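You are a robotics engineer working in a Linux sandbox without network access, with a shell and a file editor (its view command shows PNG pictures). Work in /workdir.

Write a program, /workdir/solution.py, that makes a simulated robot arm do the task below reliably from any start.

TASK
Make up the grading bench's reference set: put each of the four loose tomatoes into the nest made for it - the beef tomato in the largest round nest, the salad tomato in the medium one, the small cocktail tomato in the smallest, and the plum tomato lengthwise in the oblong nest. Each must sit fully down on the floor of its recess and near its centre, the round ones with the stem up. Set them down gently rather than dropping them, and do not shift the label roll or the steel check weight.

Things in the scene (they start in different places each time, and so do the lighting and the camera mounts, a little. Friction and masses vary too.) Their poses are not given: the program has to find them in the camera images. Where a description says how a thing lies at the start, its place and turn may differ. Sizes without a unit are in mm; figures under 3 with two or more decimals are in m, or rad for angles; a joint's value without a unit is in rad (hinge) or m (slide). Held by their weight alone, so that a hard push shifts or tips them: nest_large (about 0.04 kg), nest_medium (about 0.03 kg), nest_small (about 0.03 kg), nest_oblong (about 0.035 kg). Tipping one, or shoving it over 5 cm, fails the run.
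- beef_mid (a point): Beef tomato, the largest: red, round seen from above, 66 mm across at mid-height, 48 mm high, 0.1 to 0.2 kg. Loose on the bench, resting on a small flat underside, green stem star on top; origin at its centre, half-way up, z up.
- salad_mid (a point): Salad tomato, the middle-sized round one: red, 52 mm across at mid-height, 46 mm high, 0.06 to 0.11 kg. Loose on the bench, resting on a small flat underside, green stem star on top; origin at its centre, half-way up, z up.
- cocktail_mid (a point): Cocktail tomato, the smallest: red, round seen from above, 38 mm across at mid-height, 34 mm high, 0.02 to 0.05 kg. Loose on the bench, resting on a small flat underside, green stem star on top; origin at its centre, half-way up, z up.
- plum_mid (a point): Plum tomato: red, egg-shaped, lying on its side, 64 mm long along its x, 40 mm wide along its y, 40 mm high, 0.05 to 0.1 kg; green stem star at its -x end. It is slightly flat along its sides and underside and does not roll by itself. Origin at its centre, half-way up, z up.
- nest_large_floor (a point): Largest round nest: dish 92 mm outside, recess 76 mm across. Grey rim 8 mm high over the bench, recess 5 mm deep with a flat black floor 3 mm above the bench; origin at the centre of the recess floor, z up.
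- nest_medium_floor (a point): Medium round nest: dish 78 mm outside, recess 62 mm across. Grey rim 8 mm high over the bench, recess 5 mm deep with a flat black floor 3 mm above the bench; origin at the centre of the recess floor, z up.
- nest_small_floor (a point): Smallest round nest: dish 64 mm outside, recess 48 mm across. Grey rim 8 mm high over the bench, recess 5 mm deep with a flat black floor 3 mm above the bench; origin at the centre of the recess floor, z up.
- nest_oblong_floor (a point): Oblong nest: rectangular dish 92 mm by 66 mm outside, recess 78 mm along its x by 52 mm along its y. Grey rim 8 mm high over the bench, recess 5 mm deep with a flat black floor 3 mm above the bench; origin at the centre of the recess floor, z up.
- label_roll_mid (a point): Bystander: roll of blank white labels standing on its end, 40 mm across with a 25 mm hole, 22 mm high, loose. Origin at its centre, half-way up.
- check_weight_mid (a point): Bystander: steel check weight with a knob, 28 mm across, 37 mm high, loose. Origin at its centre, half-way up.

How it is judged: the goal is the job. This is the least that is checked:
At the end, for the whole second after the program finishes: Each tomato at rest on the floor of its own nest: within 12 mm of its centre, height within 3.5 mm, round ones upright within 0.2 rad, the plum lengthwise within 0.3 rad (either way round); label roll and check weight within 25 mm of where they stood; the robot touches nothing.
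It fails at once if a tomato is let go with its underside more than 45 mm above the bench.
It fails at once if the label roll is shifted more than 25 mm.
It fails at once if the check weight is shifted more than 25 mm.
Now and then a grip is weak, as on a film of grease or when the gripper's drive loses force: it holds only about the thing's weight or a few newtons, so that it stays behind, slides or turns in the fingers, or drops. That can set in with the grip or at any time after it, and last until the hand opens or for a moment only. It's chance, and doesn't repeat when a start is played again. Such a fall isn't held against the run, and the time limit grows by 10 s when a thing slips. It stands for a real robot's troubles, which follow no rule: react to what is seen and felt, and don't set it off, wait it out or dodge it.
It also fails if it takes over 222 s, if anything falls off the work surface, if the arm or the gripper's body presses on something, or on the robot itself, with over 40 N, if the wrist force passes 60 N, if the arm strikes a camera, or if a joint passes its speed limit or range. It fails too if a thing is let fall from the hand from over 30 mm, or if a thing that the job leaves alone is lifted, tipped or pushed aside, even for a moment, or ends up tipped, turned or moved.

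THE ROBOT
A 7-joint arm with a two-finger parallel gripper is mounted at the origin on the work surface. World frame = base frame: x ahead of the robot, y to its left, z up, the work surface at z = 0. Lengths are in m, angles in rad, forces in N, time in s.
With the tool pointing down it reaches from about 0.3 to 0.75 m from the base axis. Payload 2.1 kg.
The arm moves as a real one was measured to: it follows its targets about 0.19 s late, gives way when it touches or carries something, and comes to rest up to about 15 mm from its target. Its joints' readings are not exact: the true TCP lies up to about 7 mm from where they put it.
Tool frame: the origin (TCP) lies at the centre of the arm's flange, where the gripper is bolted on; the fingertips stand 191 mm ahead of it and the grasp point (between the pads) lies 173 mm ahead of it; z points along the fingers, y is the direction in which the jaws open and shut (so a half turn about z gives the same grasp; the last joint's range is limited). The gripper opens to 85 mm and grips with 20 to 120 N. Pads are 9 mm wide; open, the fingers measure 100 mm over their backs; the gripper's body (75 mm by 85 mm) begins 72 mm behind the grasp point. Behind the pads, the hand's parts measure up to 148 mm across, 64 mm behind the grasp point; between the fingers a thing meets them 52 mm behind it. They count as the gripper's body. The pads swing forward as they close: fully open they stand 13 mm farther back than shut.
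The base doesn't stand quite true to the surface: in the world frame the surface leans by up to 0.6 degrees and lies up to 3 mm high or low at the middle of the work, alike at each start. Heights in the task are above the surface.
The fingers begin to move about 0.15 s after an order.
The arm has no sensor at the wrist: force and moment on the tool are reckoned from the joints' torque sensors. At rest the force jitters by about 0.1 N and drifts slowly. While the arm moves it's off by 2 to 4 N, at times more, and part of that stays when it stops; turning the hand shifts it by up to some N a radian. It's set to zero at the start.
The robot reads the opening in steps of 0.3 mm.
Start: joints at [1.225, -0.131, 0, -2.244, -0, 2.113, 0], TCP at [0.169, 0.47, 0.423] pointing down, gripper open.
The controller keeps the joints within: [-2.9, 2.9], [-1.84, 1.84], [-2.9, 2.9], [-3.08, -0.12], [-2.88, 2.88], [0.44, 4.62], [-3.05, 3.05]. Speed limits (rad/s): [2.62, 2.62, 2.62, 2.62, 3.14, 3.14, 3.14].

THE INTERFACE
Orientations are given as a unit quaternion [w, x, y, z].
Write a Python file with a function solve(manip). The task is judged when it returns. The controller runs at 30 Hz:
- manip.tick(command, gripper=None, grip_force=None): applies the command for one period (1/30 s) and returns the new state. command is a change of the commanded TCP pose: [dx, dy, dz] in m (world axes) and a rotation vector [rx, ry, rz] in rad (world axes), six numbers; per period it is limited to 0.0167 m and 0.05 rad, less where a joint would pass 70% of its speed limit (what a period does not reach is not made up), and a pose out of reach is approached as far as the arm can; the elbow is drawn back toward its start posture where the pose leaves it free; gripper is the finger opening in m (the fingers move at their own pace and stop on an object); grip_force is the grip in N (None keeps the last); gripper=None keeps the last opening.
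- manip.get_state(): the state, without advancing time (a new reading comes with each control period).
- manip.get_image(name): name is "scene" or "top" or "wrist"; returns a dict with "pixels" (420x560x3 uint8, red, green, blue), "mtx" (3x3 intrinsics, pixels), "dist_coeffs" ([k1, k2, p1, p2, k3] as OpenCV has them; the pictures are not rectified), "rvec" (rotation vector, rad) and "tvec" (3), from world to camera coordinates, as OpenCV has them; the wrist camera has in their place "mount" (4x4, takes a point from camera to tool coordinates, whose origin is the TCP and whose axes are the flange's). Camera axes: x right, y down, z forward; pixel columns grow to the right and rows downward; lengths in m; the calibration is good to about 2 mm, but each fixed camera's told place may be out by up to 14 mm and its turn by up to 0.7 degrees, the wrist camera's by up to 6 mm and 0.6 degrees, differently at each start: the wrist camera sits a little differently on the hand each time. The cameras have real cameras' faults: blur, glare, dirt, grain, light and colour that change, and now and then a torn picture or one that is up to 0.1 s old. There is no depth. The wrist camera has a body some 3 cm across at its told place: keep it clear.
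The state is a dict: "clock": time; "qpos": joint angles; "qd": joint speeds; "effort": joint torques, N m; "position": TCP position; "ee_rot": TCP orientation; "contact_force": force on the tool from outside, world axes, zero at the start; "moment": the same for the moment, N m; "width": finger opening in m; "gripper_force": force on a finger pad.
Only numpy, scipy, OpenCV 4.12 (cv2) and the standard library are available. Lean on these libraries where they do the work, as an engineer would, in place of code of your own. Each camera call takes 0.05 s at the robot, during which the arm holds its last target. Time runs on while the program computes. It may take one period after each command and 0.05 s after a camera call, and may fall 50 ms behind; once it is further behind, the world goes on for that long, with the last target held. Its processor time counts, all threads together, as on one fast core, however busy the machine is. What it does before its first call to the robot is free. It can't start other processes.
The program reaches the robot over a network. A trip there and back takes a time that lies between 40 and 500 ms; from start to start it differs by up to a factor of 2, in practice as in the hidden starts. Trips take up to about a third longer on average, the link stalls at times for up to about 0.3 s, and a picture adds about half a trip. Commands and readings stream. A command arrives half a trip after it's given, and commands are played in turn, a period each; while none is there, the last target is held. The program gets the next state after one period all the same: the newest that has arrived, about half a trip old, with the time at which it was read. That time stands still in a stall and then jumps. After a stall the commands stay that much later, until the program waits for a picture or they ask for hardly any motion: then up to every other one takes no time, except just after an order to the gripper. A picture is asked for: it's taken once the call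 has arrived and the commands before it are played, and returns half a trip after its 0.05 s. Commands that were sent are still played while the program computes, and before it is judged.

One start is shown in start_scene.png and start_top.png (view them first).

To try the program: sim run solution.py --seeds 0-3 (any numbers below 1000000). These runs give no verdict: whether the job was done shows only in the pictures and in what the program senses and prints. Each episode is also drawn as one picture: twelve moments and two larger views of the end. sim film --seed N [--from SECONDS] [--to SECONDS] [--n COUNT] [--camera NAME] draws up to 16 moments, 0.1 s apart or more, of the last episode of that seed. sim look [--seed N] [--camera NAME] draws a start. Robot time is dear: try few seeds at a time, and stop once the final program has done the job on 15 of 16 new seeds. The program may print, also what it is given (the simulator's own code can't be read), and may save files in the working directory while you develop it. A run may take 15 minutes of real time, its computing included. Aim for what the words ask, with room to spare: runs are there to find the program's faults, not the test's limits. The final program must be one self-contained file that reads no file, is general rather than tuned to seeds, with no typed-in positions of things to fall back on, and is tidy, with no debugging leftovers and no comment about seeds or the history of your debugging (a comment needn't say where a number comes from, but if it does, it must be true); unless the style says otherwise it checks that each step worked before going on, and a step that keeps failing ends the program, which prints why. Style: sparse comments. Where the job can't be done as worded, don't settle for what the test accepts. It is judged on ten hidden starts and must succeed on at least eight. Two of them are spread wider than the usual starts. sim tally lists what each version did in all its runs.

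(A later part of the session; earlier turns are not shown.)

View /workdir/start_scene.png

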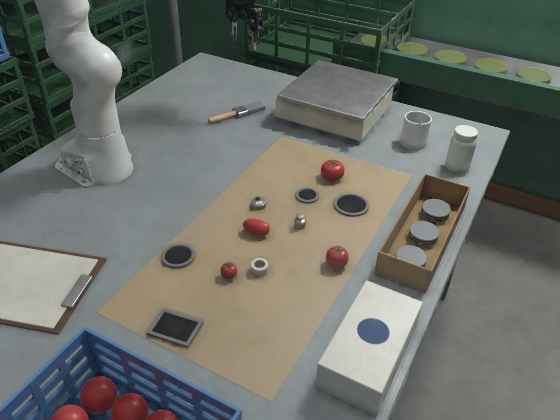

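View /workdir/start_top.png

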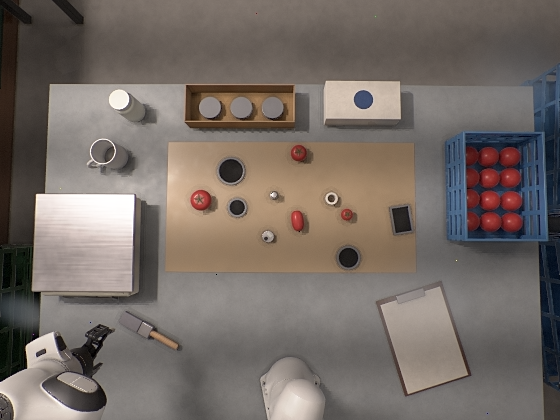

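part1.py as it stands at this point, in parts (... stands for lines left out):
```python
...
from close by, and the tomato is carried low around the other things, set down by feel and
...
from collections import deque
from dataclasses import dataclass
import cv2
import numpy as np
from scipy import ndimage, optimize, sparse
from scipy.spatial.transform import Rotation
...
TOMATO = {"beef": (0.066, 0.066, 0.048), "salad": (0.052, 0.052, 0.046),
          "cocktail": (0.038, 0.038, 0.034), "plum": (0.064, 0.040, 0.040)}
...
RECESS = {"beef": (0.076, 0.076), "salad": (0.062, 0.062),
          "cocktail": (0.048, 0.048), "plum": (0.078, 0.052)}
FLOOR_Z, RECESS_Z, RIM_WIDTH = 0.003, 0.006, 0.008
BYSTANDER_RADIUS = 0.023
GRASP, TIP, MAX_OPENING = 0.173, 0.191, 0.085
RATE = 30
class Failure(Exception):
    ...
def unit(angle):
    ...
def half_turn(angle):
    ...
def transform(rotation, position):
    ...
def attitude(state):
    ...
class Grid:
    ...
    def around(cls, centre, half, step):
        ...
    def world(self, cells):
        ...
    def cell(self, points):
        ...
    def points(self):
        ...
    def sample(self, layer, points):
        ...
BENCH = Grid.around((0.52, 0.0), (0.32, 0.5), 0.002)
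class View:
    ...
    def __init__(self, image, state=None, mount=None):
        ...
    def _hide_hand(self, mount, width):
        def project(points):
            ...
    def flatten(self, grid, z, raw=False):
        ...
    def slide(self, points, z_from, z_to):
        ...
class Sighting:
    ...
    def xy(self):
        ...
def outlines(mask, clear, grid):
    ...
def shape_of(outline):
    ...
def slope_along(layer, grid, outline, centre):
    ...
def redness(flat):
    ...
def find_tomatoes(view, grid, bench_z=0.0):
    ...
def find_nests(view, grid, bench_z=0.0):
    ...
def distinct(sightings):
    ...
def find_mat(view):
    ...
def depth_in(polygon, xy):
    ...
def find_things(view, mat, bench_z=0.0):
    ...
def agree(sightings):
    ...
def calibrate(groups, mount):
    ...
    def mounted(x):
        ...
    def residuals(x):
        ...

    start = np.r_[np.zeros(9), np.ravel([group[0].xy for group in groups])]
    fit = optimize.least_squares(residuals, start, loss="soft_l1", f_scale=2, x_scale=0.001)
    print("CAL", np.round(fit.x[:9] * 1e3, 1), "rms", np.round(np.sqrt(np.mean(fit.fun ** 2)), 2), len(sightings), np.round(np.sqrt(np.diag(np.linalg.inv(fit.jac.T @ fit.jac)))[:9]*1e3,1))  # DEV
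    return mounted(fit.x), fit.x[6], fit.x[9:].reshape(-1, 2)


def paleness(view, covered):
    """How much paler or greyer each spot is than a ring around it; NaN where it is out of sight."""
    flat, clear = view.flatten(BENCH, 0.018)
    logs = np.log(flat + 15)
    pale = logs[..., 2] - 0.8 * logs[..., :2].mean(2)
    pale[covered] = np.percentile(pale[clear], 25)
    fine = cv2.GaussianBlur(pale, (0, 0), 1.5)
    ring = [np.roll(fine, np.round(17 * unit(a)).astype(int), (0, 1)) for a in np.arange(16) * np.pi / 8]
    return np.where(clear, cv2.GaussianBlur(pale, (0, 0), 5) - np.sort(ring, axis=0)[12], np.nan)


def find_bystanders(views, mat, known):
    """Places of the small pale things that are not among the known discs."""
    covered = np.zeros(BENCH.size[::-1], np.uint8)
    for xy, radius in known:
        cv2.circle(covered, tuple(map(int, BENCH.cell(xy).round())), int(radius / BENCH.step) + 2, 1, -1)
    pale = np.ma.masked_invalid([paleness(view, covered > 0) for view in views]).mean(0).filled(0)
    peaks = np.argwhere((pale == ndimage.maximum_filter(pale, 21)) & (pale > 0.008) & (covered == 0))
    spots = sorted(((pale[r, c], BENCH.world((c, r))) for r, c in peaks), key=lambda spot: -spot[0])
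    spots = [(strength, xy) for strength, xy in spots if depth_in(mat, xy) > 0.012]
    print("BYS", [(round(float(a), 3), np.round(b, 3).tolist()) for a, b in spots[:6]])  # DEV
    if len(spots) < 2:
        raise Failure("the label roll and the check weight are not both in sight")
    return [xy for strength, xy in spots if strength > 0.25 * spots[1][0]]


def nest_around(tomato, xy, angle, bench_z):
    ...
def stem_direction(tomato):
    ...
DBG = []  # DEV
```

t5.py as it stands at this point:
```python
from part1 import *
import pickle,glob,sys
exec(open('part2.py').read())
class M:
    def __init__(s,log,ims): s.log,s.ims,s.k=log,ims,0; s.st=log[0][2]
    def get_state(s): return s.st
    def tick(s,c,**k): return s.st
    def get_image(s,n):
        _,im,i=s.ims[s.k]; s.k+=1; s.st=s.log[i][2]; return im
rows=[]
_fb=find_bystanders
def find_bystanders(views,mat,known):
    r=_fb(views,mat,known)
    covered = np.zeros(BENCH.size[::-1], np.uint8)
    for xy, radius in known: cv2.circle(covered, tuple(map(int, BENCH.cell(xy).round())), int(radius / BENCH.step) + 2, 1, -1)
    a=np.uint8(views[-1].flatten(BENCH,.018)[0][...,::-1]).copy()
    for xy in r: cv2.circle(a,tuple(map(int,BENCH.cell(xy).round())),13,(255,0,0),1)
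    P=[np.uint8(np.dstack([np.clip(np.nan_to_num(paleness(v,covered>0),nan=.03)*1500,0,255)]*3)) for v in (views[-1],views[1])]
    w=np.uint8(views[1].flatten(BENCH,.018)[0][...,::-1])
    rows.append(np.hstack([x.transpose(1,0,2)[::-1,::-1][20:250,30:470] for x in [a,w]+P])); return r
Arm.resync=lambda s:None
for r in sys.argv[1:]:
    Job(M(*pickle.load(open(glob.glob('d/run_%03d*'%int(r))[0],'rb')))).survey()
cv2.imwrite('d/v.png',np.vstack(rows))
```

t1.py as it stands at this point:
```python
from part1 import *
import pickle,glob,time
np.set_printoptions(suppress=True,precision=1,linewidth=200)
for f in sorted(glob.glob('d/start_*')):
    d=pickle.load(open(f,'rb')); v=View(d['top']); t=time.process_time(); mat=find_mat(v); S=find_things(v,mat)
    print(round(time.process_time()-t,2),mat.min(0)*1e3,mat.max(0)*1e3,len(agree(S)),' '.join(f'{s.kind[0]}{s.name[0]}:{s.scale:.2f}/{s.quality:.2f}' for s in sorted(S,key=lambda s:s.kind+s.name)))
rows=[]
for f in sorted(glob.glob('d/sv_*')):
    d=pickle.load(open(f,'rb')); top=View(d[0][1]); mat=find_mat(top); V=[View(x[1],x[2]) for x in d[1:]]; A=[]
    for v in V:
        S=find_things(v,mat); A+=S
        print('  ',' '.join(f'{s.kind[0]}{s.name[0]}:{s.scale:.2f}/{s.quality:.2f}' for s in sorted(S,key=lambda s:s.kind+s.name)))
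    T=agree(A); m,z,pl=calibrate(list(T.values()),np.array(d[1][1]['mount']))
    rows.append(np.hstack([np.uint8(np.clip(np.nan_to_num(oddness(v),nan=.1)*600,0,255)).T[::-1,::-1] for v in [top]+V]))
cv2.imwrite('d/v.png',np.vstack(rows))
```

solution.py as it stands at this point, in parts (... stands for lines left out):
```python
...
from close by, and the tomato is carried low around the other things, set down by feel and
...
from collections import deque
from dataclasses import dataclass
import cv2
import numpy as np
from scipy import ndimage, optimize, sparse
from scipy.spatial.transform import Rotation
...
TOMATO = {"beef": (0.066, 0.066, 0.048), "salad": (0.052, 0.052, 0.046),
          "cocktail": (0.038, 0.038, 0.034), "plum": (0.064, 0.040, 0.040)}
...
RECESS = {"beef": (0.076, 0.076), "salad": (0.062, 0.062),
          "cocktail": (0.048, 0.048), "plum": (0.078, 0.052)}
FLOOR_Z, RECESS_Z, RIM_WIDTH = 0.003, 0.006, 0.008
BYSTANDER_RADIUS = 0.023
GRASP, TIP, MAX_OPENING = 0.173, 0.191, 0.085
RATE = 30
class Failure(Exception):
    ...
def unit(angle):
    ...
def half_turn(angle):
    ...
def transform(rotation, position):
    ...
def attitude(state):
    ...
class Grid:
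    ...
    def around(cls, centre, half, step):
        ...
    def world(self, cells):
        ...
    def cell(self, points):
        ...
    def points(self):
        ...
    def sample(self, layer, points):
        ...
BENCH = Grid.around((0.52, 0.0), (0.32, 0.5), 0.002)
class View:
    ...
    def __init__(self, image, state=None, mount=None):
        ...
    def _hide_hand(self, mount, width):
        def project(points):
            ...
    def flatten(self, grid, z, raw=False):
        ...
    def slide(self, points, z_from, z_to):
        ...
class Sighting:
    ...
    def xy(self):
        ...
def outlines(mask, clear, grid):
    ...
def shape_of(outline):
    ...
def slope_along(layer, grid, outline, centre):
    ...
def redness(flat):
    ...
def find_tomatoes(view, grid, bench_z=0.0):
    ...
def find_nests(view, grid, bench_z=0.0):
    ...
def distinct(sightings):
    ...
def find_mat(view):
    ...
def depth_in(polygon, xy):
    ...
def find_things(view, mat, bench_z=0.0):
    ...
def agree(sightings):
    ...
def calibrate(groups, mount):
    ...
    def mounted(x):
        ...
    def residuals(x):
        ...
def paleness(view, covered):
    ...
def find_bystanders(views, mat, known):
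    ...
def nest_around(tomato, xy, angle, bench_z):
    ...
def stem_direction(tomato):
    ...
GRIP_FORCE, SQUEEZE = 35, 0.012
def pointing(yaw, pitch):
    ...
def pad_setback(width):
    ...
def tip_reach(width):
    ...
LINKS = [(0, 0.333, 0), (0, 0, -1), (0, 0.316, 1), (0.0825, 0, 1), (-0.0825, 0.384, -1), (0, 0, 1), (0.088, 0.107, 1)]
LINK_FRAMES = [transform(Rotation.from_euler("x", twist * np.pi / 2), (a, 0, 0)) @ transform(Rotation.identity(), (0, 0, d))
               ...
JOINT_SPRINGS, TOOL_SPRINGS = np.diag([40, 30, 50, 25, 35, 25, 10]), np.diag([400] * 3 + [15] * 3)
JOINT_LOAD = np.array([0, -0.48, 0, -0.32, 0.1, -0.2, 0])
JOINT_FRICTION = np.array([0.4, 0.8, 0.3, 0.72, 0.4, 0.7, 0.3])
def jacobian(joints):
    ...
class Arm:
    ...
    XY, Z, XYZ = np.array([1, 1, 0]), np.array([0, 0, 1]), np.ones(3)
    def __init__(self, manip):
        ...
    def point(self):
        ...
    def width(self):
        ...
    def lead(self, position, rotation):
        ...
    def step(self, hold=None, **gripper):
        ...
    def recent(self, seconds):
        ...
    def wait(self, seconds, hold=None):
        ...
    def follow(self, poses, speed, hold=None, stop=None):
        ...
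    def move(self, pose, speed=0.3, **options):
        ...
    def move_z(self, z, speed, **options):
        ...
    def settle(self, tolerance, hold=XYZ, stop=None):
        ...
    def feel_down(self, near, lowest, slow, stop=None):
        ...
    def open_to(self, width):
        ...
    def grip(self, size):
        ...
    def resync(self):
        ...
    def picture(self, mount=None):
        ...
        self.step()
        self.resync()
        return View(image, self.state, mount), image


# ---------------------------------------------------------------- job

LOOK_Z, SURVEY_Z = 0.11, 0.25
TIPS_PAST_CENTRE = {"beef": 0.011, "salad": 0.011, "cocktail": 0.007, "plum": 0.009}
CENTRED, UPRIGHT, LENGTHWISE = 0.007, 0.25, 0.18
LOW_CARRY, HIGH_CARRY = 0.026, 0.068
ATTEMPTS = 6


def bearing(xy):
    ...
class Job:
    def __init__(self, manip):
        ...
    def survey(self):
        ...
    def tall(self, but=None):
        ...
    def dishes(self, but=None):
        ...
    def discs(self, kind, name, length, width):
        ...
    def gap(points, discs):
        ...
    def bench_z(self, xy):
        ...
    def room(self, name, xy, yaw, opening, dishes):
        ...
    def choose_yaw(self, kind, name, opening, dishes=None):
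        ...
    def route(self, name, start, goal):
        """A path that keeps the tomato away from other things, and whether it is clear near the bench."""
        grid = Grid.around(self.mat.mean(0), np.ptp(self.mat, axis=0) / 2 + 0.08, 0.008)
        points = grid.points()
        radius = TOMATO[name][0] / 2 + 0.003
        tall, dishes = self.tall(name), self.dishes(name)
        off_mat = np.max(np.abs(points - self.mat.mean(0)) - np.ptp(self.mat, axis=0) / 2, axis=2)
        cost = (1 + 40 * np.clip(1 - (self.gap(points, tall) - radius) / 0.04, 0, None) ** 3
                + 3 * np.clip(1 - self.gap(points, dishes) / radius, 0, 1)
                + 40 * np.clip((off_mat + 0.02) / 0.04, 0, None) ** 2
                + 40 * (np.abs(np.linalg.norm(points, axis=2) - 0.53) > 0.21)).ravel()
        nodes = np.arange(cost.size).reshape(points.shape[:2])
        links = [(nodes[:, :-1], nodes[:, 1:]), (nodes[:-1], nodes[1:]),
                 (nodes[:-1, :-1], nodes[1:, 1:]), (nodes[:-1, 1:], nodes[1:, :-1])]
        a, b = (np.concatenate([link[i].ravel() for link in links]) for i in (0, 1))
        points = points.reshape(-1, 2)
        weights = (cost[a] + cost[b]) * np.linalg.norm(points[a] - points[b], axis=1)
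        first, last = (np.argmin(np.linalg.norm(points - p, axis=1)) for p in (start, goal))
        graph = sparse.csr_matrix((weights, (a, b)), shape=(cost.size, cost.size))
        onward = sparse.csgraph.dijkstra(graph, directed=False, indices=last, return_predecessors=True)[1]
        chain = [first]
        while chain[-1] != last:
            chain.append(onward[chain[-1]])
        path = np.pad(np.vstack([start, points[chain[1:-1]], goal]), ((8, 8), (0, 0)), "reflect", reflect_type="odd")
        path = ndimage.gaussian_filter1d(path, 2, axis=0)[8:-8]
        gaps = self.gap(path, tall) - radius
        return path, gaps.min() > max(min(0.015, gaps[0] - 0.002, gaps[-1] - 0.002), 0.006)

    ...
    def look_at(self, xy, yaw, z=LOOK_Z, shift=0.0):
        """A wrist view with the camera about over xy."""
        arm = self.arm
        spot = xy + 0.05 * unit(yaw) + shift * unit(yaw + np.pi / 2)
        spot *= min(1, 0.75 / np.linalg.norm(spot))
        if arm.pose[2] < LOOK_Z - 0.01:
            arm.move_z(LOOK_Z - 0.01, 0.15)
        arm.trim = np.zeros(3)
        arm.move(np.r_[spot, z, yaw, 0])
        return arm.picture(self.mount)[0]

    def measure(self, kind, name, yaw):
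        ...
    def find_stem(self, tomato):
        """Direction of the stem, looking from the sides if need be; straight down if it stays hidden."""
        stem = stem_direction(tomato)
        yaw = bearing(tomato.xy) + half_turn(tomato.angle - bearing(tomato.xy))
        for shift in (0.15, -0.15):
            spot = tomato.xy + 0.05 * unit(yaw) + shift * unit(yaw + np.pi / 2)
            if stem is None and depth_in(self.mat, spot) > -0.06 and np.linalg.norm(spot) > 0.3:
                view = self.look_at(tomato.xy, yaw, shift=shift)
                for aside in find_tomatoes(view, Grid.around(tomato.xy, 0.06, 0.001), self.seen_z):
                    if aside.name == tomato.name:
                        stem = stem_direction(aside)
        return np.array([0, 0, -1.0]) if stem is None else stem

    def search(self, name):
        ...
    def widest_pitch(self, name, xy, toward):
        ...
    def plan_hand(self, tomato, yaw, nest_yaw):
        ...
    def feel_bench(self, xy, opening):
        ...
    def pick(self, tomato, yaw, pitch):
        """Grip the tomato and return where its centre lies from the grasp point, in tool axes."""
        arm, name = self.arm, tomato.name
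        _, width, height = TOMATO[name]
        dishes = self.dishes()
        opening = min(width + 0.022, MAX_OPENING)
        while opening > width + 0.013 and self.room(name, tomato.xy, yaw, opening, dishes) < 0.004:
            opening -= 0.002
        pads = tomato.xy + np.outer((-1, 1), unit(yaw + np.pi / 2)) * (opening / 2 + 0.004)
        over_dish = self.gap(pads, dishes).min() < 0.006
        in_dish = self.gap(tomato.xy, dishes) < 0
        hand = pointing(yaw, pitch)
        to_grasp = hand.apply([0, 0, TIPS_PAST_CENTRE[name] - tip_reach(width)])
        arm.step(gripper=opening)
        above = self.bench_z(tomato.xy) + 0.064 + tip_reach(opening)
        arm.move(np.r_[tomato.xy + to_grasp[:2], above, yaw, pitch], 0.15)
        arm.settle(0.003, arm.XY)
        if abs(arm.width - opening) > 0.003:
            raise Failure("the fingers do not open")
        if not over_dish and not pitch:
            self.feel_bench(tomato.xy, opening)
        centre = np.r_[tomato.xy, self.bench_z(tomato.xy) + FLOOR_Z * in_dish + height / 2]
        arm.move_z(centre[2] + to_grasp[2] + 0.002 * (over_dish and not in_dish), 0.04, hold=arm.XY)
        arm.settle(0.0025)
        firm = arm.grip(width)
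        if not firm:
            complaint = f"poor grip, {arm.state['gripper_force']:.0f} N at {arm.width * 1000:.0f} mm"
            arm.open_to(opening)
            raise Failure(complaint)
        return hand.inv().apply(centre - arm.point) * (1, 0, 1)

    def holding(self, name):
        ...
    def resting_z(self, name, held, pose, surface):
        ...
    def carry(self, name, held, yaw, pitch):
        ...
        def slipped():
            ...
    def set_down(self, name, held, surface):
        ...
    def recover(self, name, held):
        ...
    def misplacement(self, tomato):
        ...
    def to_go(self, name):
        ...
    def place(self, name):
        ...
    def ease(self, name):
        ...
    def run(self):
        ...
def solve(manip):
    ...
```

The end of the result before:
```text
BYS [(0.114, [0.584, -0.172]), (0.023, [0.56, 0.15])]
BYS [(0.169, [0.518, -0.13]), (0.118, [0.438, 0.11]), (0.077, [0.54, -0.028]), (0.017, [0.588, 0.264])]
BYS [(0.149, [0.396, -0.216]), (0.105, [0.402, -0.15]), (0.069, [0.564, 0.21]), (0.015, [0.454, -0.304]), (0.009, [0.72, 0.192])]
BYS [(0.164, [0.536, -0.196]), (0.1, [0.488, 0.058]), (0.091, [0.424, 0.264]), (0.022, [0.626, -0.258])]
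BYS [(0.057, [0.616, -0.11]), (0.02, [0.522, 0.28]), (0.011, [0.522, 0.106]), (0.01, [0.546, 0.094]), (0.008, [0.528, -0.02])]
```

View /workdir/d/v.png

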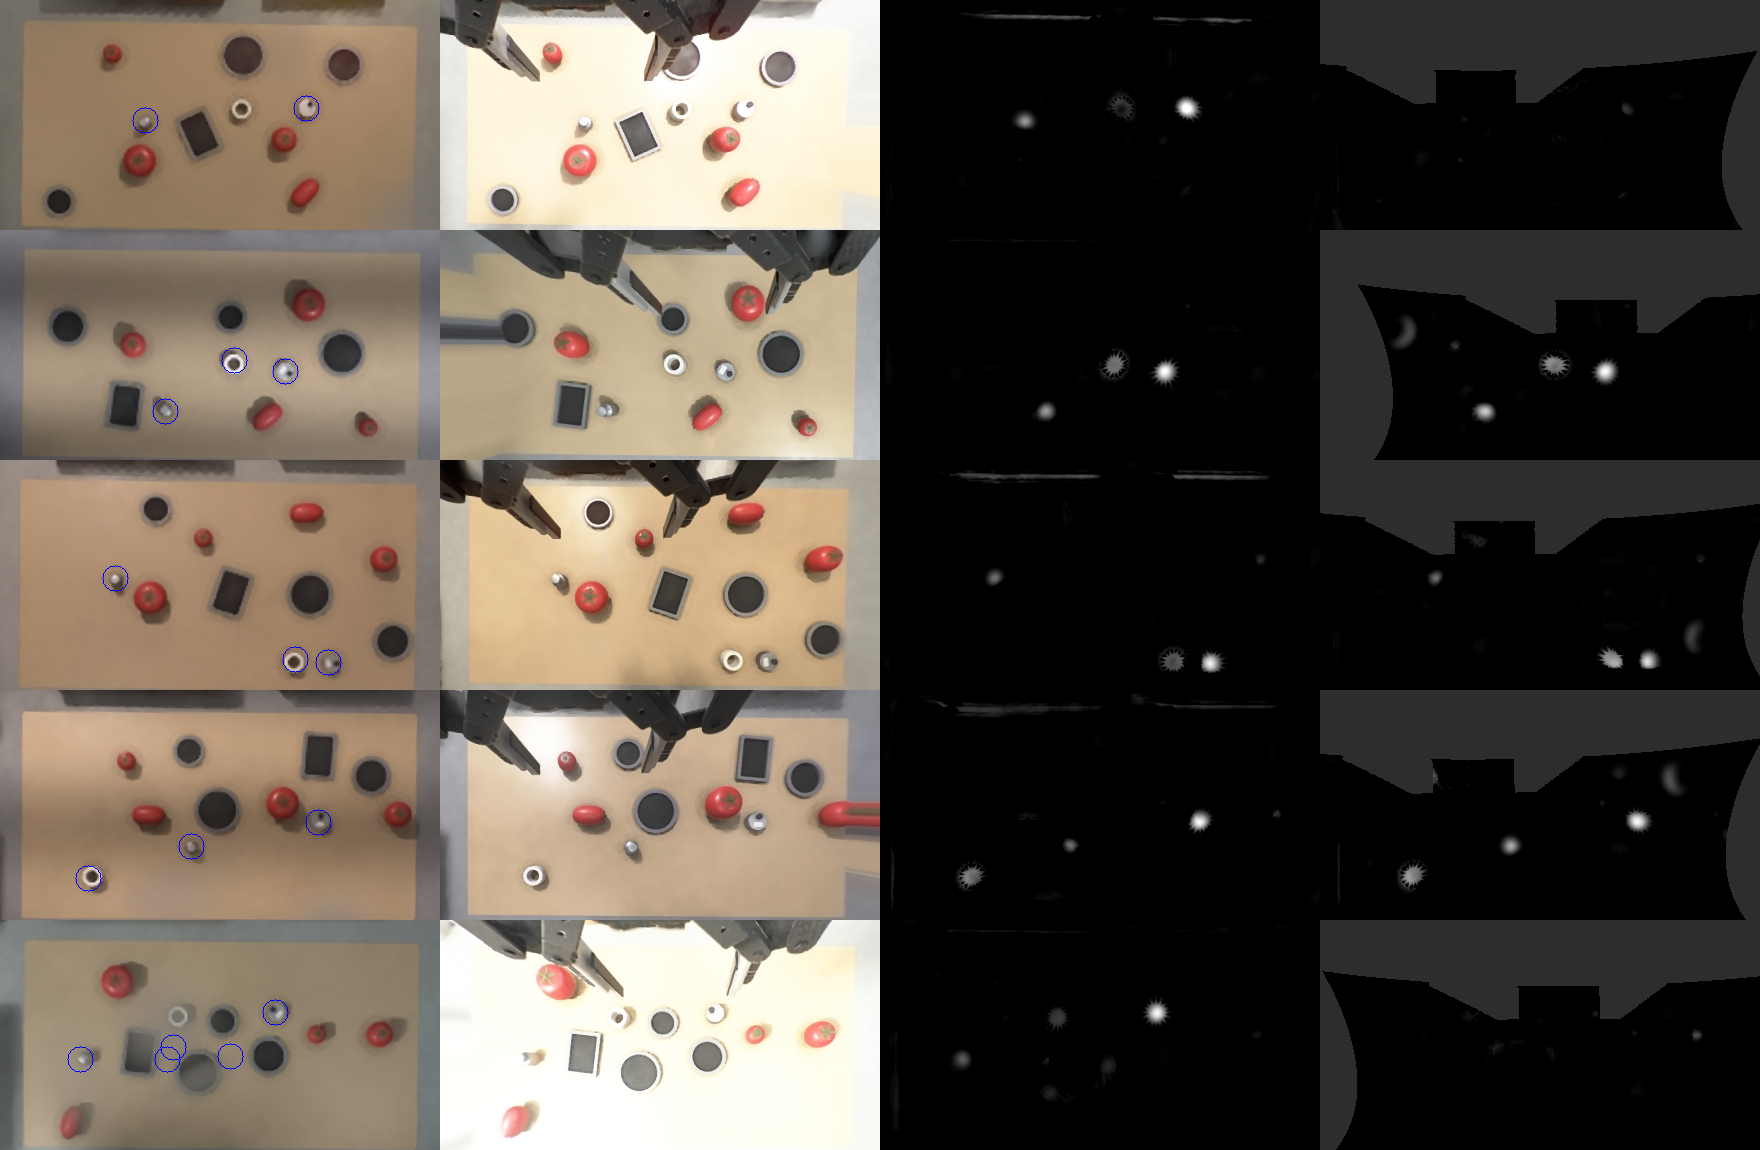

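```bash
cd /workdir; python3 - <<'E'
s=open('part1.py').read()
a=s.index('def paleness'); b=s.index('    peaks = np.argwhere')
s=s[:a]+'''def paleness(view, covered):
    """How much paler or greyer each spot is than a ring around it, and how well it is seen."""
    flat, clear = view.flatten(BENCH, 0.018)
    logs = np.log(flat + 15)
    pale = cv2.GaussianBlur(logs[..., 2] - 0.7 * logs[..., :2].mean(2), (0, 0), 1)
    pale[covered] = np.percentile(pale[clear], 10)
    pale = cv2.morphologyEx(pale, cv2.MORPH_CLOSE, cv2.getStructuringElement(cv2.MORPH_ELLIPSE, (15, 15)))
    ring = [np.roll(pale, np.round(17 * unit(a)).astype(int), (0, 1)) for a in np.arange(16) * np.pi / 8]
    unsaturated = cv2.blur(np.float32(flat.max(2) < 248), (41, 41))
    return np.maximum(cv2.GaussianBlur(pale, (0, 0), 4) - np.sort(ring, axis=0)[11], 0), clear * (unsaturated ** 2 + 0.02)


def find_bystanders(views, mat, known):
    """Places of the small pale things that are not among the known discs."""
    covered = np.zeros(BENCH.size[::-1], np.uint8)
    for xy, radius in known:
        cv2.circle(covered, tuple(map(int, BENCH.cell(xy).round())), int(radius / BENCH.step) + 2, 1, -1)
    layers, weights = np.swapaxes([paleness(view, covered > 0) for view in views], 0, 1)
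    pale = ndimage.gaussian_filter(np.average(layers, axis=0, weights=weights + 1e-6), 3)
'''+s[b:]
open('part1.py','w').write(s)
t=open('t5.py').read()
t=t.replace("np.nan_to_num(paleness(v,covered>0),nan=.03)*1500","paleness(v,covered>0)[0]*1000")
t=t.replace("cv2.imwrite",'''for f in sorted(glob.glob('d/sv_*'))[1:]:
    d=pickle.load(open(f,'rb')); 
    try: Job(M([(0,0,x[2]) for x in d],[(x[0],x[1],i) for i,x in enumerate(d)])).survey()
    except IndexError: print('BYS more views wanted')
rows=[r[:,np.r_[0:440,880:1320]] for r in rows]; rows+=[rows[0]*0]*(len(rows)%2); rows=[np.hstack(rows[i:i+2]) for i in range(0,len(rows),2)]
cv2.imwrite''')
open('t5.py','w').write(t)
E
python3 t5.py 6 7 8 9 2 3 5 | grep BYS
```

View /workdir/d/v.png

```text
BYS [(0.196, [0.586, -0.172]), (0.158, [0.582, -0.042]), (0.085, [0.558, 0.152]), (0.009, [0.684, -0.14])]
BYS [(0.214, [0.532, -0.028]), (0.176, [0.518, -0.13]), (0.105, [0.44, 0.11]), (0.014, [0.592, 0.26]), (0.008, [0.412, -0.248])]
BYS [(0.203, [0.4, -0.146]), (0.134, [0.396, -0.216]), (0.069, [0.566, 0.208]), (0.01, [0.638, 0.124])]
BYS [(0.206, [0.428, 0.256]), (0.159, [0.536, -0.196]), (0.091, [0.488, 0.06]), (0.019, [0.618, -0.252]), (0.01, [0.62, 0.208])]
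BYS [(0.146, [0.614, -0.114]), (0.081, [0.608, 0.084]), (0.053, [0.522, 0.276]), (0.017, [0.454, 0.1]), (0.016, [0.508, -0.018]), (0.014, [0.44, 0.07])]
BYS [(0.163, [0.53, -0.134]), (0.132, [0.532, -0.022]), (0.056, [0.584, 0.19])]
BYS [(0.175, [0.578, -0.172]), (0.154, [0.486, -0.046]), (0.081, [0.51, 0.166])]
BYS [(0.147, [0.558, -0.21]), (0.142, [0.618, -0.022]), (0.074, [0.524, 0.194]), (0.013, [0.544, -0.016]), (0.011, [0.672, -0.06]), (0.008, [0.55, -0.328])]
BYS [(0.147, [0.58, 0.018]), (0.116, [0.51, 0.164]), (0.072, [0.556, -0.166]), (0.012, [0.676, -0.16]), (0.01, [0.448, 0.286]), (0.009, [0.63, 0.124])]
BYS [(0.178, [0.576, -0.15]), (0.151, [0.548, 0.178]), (0.08, [0.538, -0.03]), (0.02, [0.434, 0.4])]
BYS [(0.131, [0.54, 0.03]), (0.129, [0.522, 0.154]), (0.082, [0.558, -0.146]), (0.012, [0.572, 0.386]), (0.01, [0.52, 0.386]), (0.009, [0.43, 0.16])]
BYS [(0.158, [0.684, -0.27]), (0.146, [0.54, 0.174]), (0.088, [0.492, 0.052])]
```

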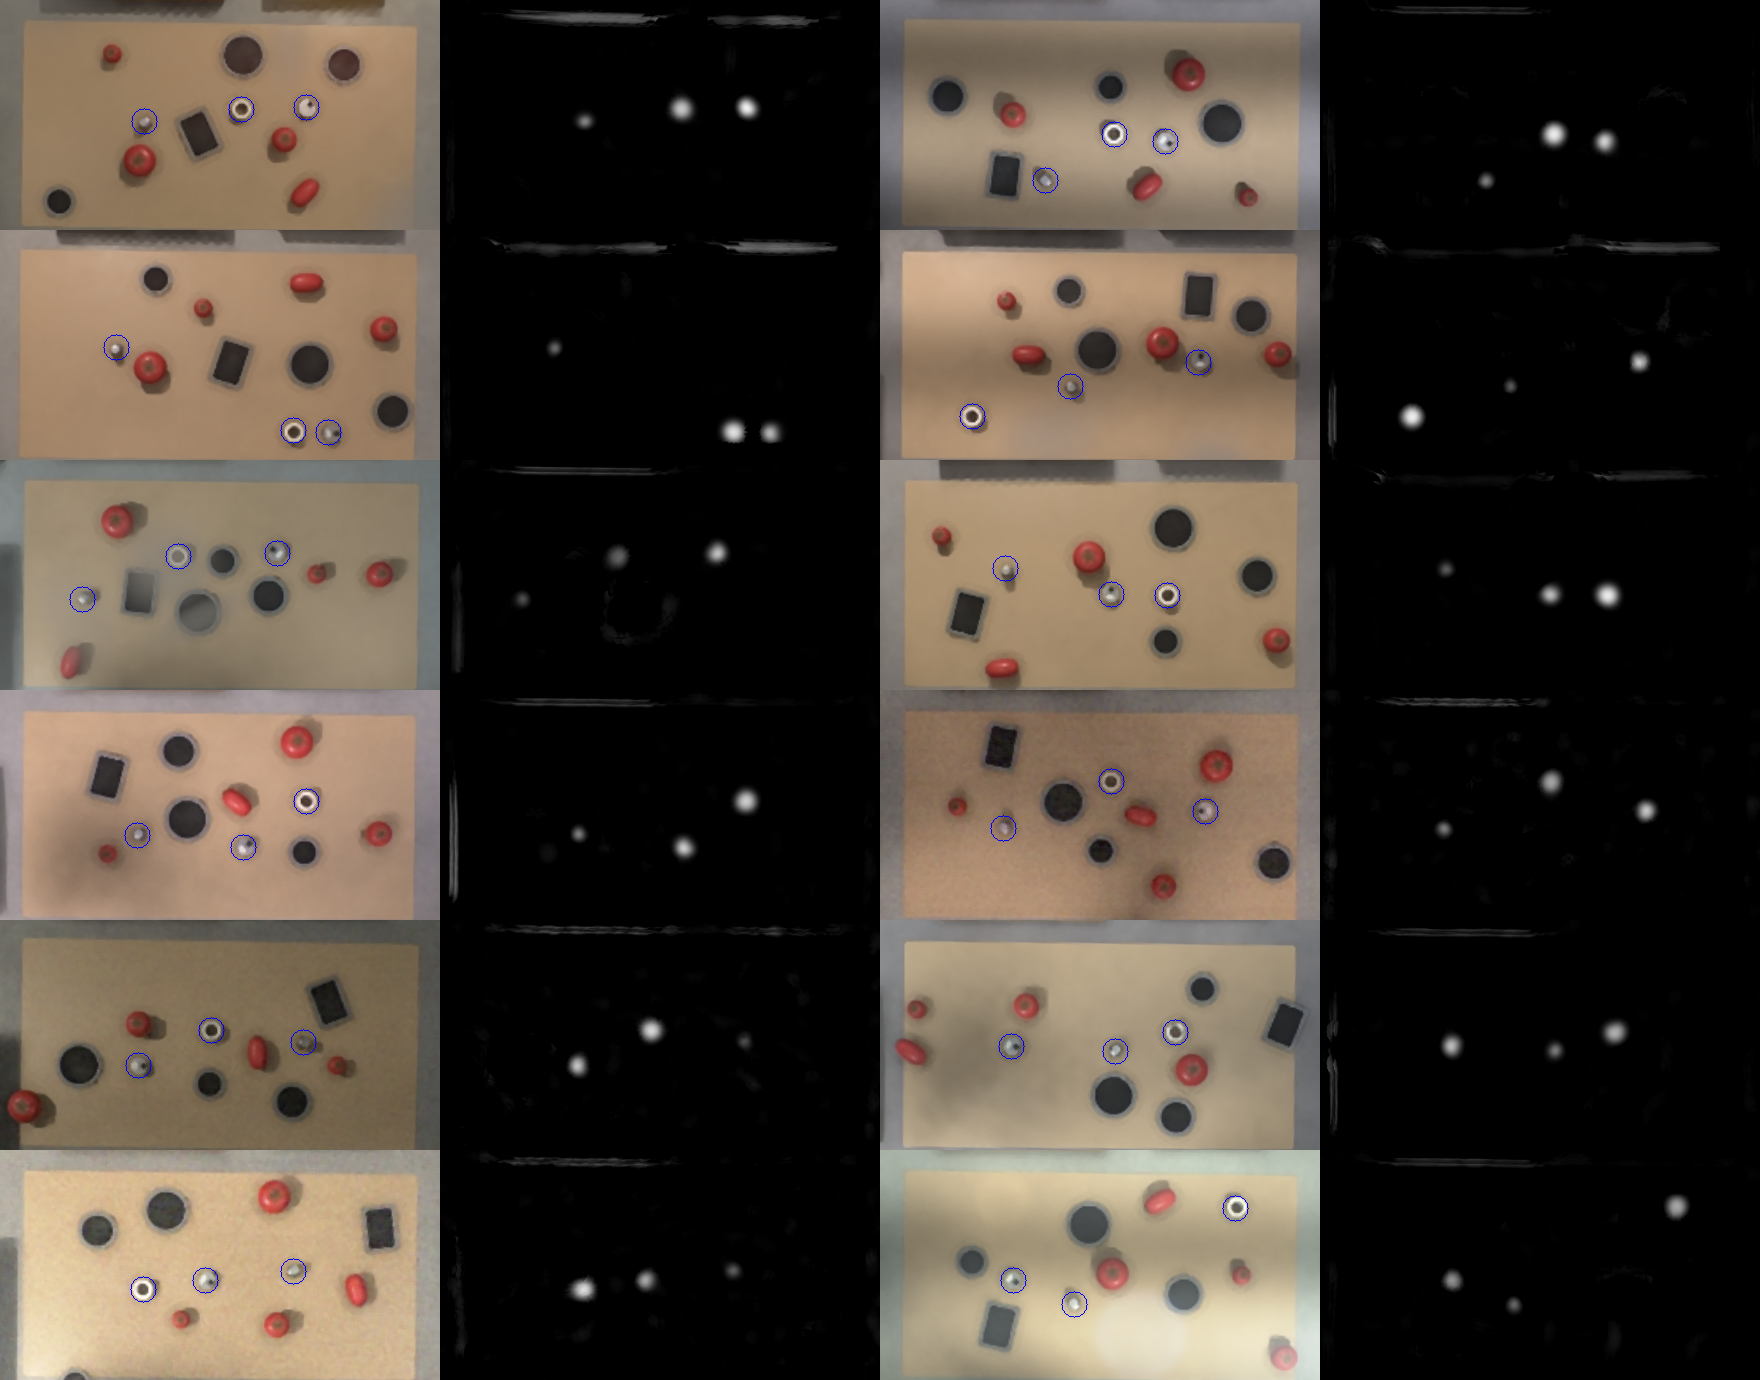

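```bash
cd /workdir; cat > t6.py <<'E'
from part1 import *
import pickle,glob
np.set_printoptions(suppress=True,precision=0)
F=sorted(glob.glob('d/start_*'))
for f in F:
    d=pickle.load(open(f,'rb')); m=find_mat(View(d['scene'])); print(m.min(0)*1e3,m.max(0)*1e3)
d=pickle.load(open(F[4],'rb'))
cv2.imwrite('d/v.png',cv2.resize(np.hstack([d[k]['pixels'][...,::-1] for k in ('top','scene')]),None,fx=1.6,fy=1.6))
E
python3 t6.py
```

View /workdir/d/v.png

```text
[ 317. -392.] [749. 433.]
[ 342. -400.] [758. 450.]
[ 328. -388.] [748. 500.]
[ 342. -404.] [754. 388.]
[ 316. -394.] [740. 410.]
[ 328. -409.] [755. 390.]
[ 330. -398.] [758. 411.]
[ 327. -391.] [752. 415.]
[ 361. -412.] [775. 372.]
[ 324. -392.] [746. 424.]
[ 344. -386.] [762. 422.]
[ 326. -410.] [742. 380.]
[ 334. -406.] [764. 374.]
[ 337. -401.] [755. 395.]
[ 320. -392.] [752. 426.]
[ 340. -400.] [758. 404.]
```

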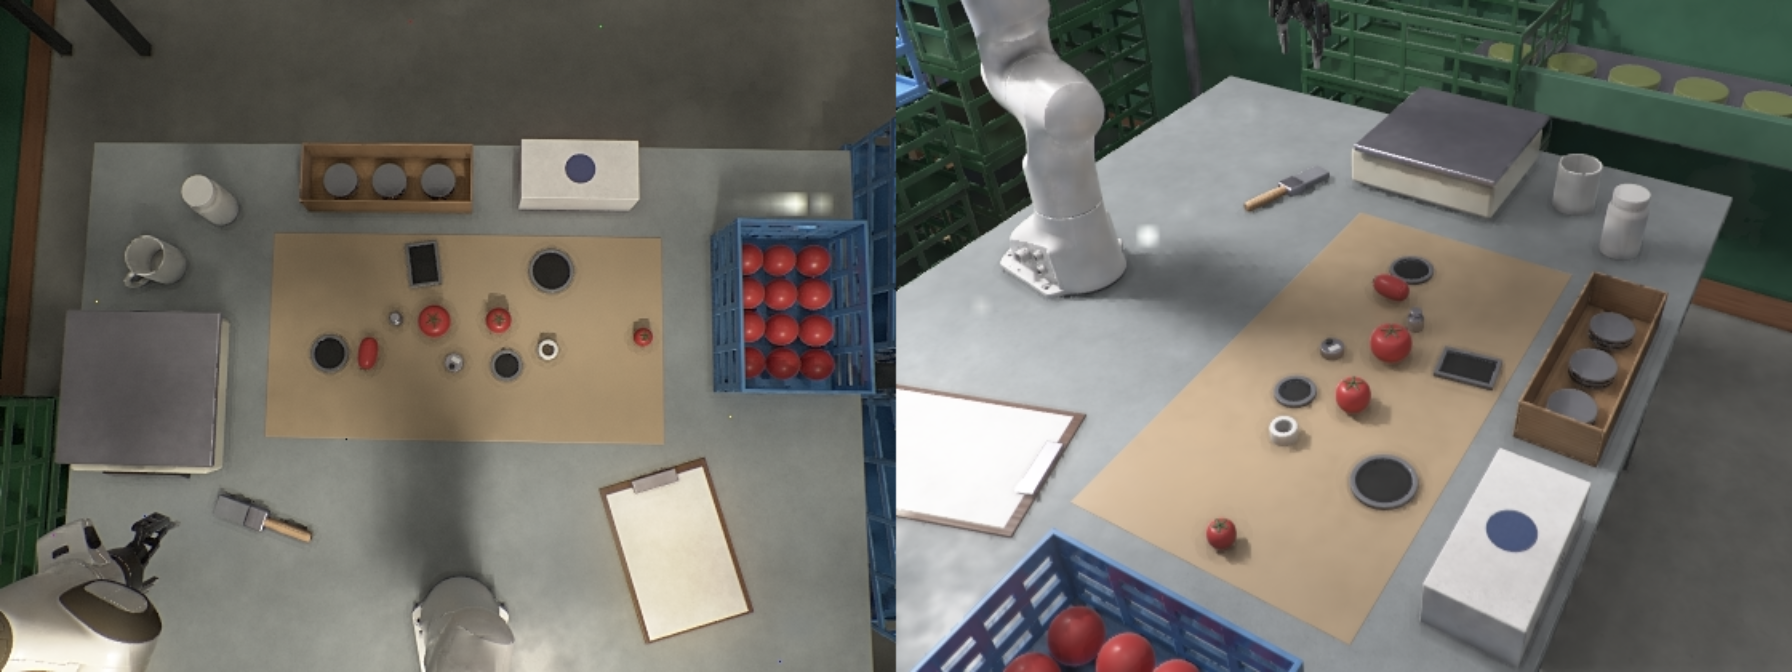

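```bash
cd /workdir; cat > t7.py <<'E'
from part1 import *
import pickle,glob
d=pickle.load(open(sorted(glob.glob('d/start_*'))[4],'rb')); T,S=View(d['top']),View(d['scene'])
def tri(a,b):
    P=[np.linalg.inv(v.pose)[:3] for v in (T,S)]
    x=[cv2.undistortPoints(np.float64([[p]])/1.6,v.mtx,v.dist)[0].T for v,p in ((T,a),(S,(b[0]-896,b[1])))]
    X=cv2.triangulatePoints(*P,*x); return np.round((X[:3]/X[3]).ravel(),3)
print('scale',tri((219,314),(1495,180)),tri((212,466),(1353,146)),'crate',tri((742,392),(1054,534)),'box',tri((521,204),(1500,450)), 'mat',tri((663,444),(1073,501)),tri((266,437),(1361,213)))
E
python3 t7.py
```

```text
scale [0.563 0.453 0.117] [0.282 0.452 0.114] crate [ 0.425 -0.497  0.117] box [ 0.792 -0.102  0.068] mat [ 0.322 -0.392 -0.003] [0.33  0.391 0.012]
```

```bash
cd /workdir; python3 - <<'E'
s=open('part1.py').read()
s=s.replace("(pale > 0.008)","(pale > 0.012)").replace("    return [xy for strength, xy in spots if strength > 0.25 * spots[1][0]]","    return [xy for rank, (strength, xy) in enumerate(spots) if rank < 3 or strength > 0.03]")
open('part1.py','w').write(s)
s=open('part2.py').read()
s=s.replace("LOOK_Z, SURVEY_Z = 0.11, 0.25","LOOK_Z, SURVEY_Z = 0.145, 0.25").replace("arm.move_z(LOOK_Z - 0.01, 0.15)","arm.move_z(LOOK_Z - 0.005, 0.2)")
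s=s.replace("for shift in (0.15, -0.15):","for shift in (0.17, -0.17):").replace("depth_in(self.mat, spot) > -0.06","depth_in(self.mat, spot) > -0.08")
s=s.replace("(off_mat + 0.02) / 0.04","(off_mat + 0.045) / 0.06")
s=s.replace('''        above = self.bench_z(tomato.xy) + 0.064 + tip_reach(opening)
        arm.move(np.r_[tomato.xy + to_grasp[:2], above, yaw, pitch], 0.15)
''','''        above = self.bench_z(tomato.xy) + 0.066 + tip_reach(opening)
        arm.follow([np.r_[tomato.xy + to_grasp[:2], z, yaw, pitch] for z in (LOOK_Z - 0.015, above)], 0.15)
''')
open('part2.py','w').write(s)
E
mkdir -p lk; for s in $(seq 100 147); do p=$(sim look --seed $s --camera top | sed 's/picture: //'); mv $p lk/$s.png; done
cat > t8.py <<'E'
from part1 import *
import pickle,glob
np.set_printoptions(suppress=True,precision=0)
c=pickle.load(open(sorted(glob.glob('d/start_*'))[4],'rb'))['top']; out=[]
for f in sorted(glob.glob('lk/*')):
    v=View(dict(c,pixels=cv2.imread(f)[...,::-1].copy())); m=find_mat(v); S=find_things(v,m); T=agree(S)
    B=find_bystanders([v],m,[(g[0].xy,(TOMATO[k[1]][0]/2 if k[0]=='tomato' else RECESS[k[1]][0]/2+.008+.008*(k[1]=='plum'))) for k,g in T.items()])
    print(f,np.ptp(m,axis=0)*1e3,len(S),len(T),len(B),'edge %.0f %.0f'%(min(depth_in(m,s.xy) for s in S)*1e3,min(depth_in(m,b) for b in B)*1e3))
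    a=np.uint8(v.flatten(BENCH,.01)[0][...,::-1]).copy()
    for xy in B: cv2.circle(a,tuple(map(int,BENCH.cell(xy).round())),13,(255,0,0),1)
    cv2.polylines(a,[np.int32(BENCH.cell(m))],True,(0,255,0))
    a=cv2.resize(np.ascontiguousarray(a.transpose(1,0,2)[::-1,::-1]),None,fx=.64,fy=.64,interpolation=cv2.INTER_AREA); cv2.putText(a,f[3:6],(2,14),0,.5,(0,255,255)); out.append(a)
cv2.imwrite('d/v.png',np.vstack([np.hstack(out[i:i+6]) for i in range(0,len(out),6)]))
E
python3 t8.py | grep -v BYS
```

View /workdir/d/v.png

```text
lk/100.png [444. 814.] 10 8 3 edge 83 156
lk/101.png [430. 816.] 8 8 3 edge 39 170
lk/102.png [441. 802.] 9 8 3 edge 29 180
lk/103.png [444. 820.] 11 8 3 edge 63 80
lk/104.png [426. 812.] 11 8 3 edge 36 148
lk/105.png [426. 812.] 8 8 3 edge 20 102
lk/106.png [445. 809.] 10 8 3 edge 24 180
lk/107.png [421. 794.] 10 8 3 edge 50 177
lk/108.png [446. 823.] 8 8 3 edge 34 161
lk/109.png [430. 808.] 9 8 3 edge 44 128
lk/110.png [432. 805.] 11 8 3 edge 85 64
lk/111.png [443. 808.] 9 8 3 edge 47 183
lk/112.png [424. 804.] 8 8 3 edge 33 168
lk/113.png [424. 814.] 10 8 3 edge 27 66
lk/114.png [441. 826.] 9 8 3 edge 36 89
lk/115.png [450. 827.] 8 8 3 edge 42 200
lk/116.png [456. 834.] 8 8 3 edge 55 171
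lk/117.png [436. 810.] 8 8 3 edge 22 172
lk/118.png [449. 819.] 9 8 3 edge 40 154
lk/119.png [437. 822.] 10 8 3 edge -5 160
lk/120.png [442. 807.] 9 8 3 edge 43 91
lk/121.png [440. 809.] 8 8 3 edge 33 173
lk/122.png [440. 802.] 8 8 3 edge 49 112
lk/123.png [421. 796.] 8 8 3 edge 49 178
lk/124.png [435. 814.] 9 8 3 edge 54 119
lk/125.png [448. 818.] 8 8 3 edge 48 86
lk/126.png [432. 806.] 9 8 3 edge 57 179
lk/127.png [422. 798.] 8 8 3 edge 50 174
lk/128.png [429. 804.] 9 8 3 edge 61 131
lk/129.png [443. 811.] 10 8 3 edge 53 150
lk/130.png [421. 792.] 9 8 3 edge 55 169
lk/131.png [426. 803.] 9 8 3 edge 44 186
lk/132.png [448. 845.] 10 8 5 edge 37 26
lk/133.png [430. 798.] 8 8 3 edge 33 105
lk/134.png [435. 806.] 8 8 3 edge 18 154
lk/135.png [434. 806.] 9 8 3 edge 103 205
lk/136.png [444. 820.] 9 8 3 edge 10 187
lk/137.png [436. 805.] 10 8 3 edge 24 163
lk/138.png [440. 809.] 8 8 3 edge 107 206
lk/139.png [434. 800.] 8 8 3 edge 108 206
lk/140.png [434. 818.] 8 8 3 edge 66 171
lk/141.png [426. 810.] 9 8 3 edge 37 170
lk/142.png [443. 827.] 9 8 3 edge 72 184
lk/143.png [451. 830.] 9 8 3 edge 61 66
lk/144.png [446. 818.] 10 8 3 edge 61 154
lk/145.png [438. 822.] 9 8 3 edge 23 176
lk/146.png [428. 816.] 8 8 3 edge 42 176
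lk/147.png [436. 802.] 8 8 3 edge 73 81
```

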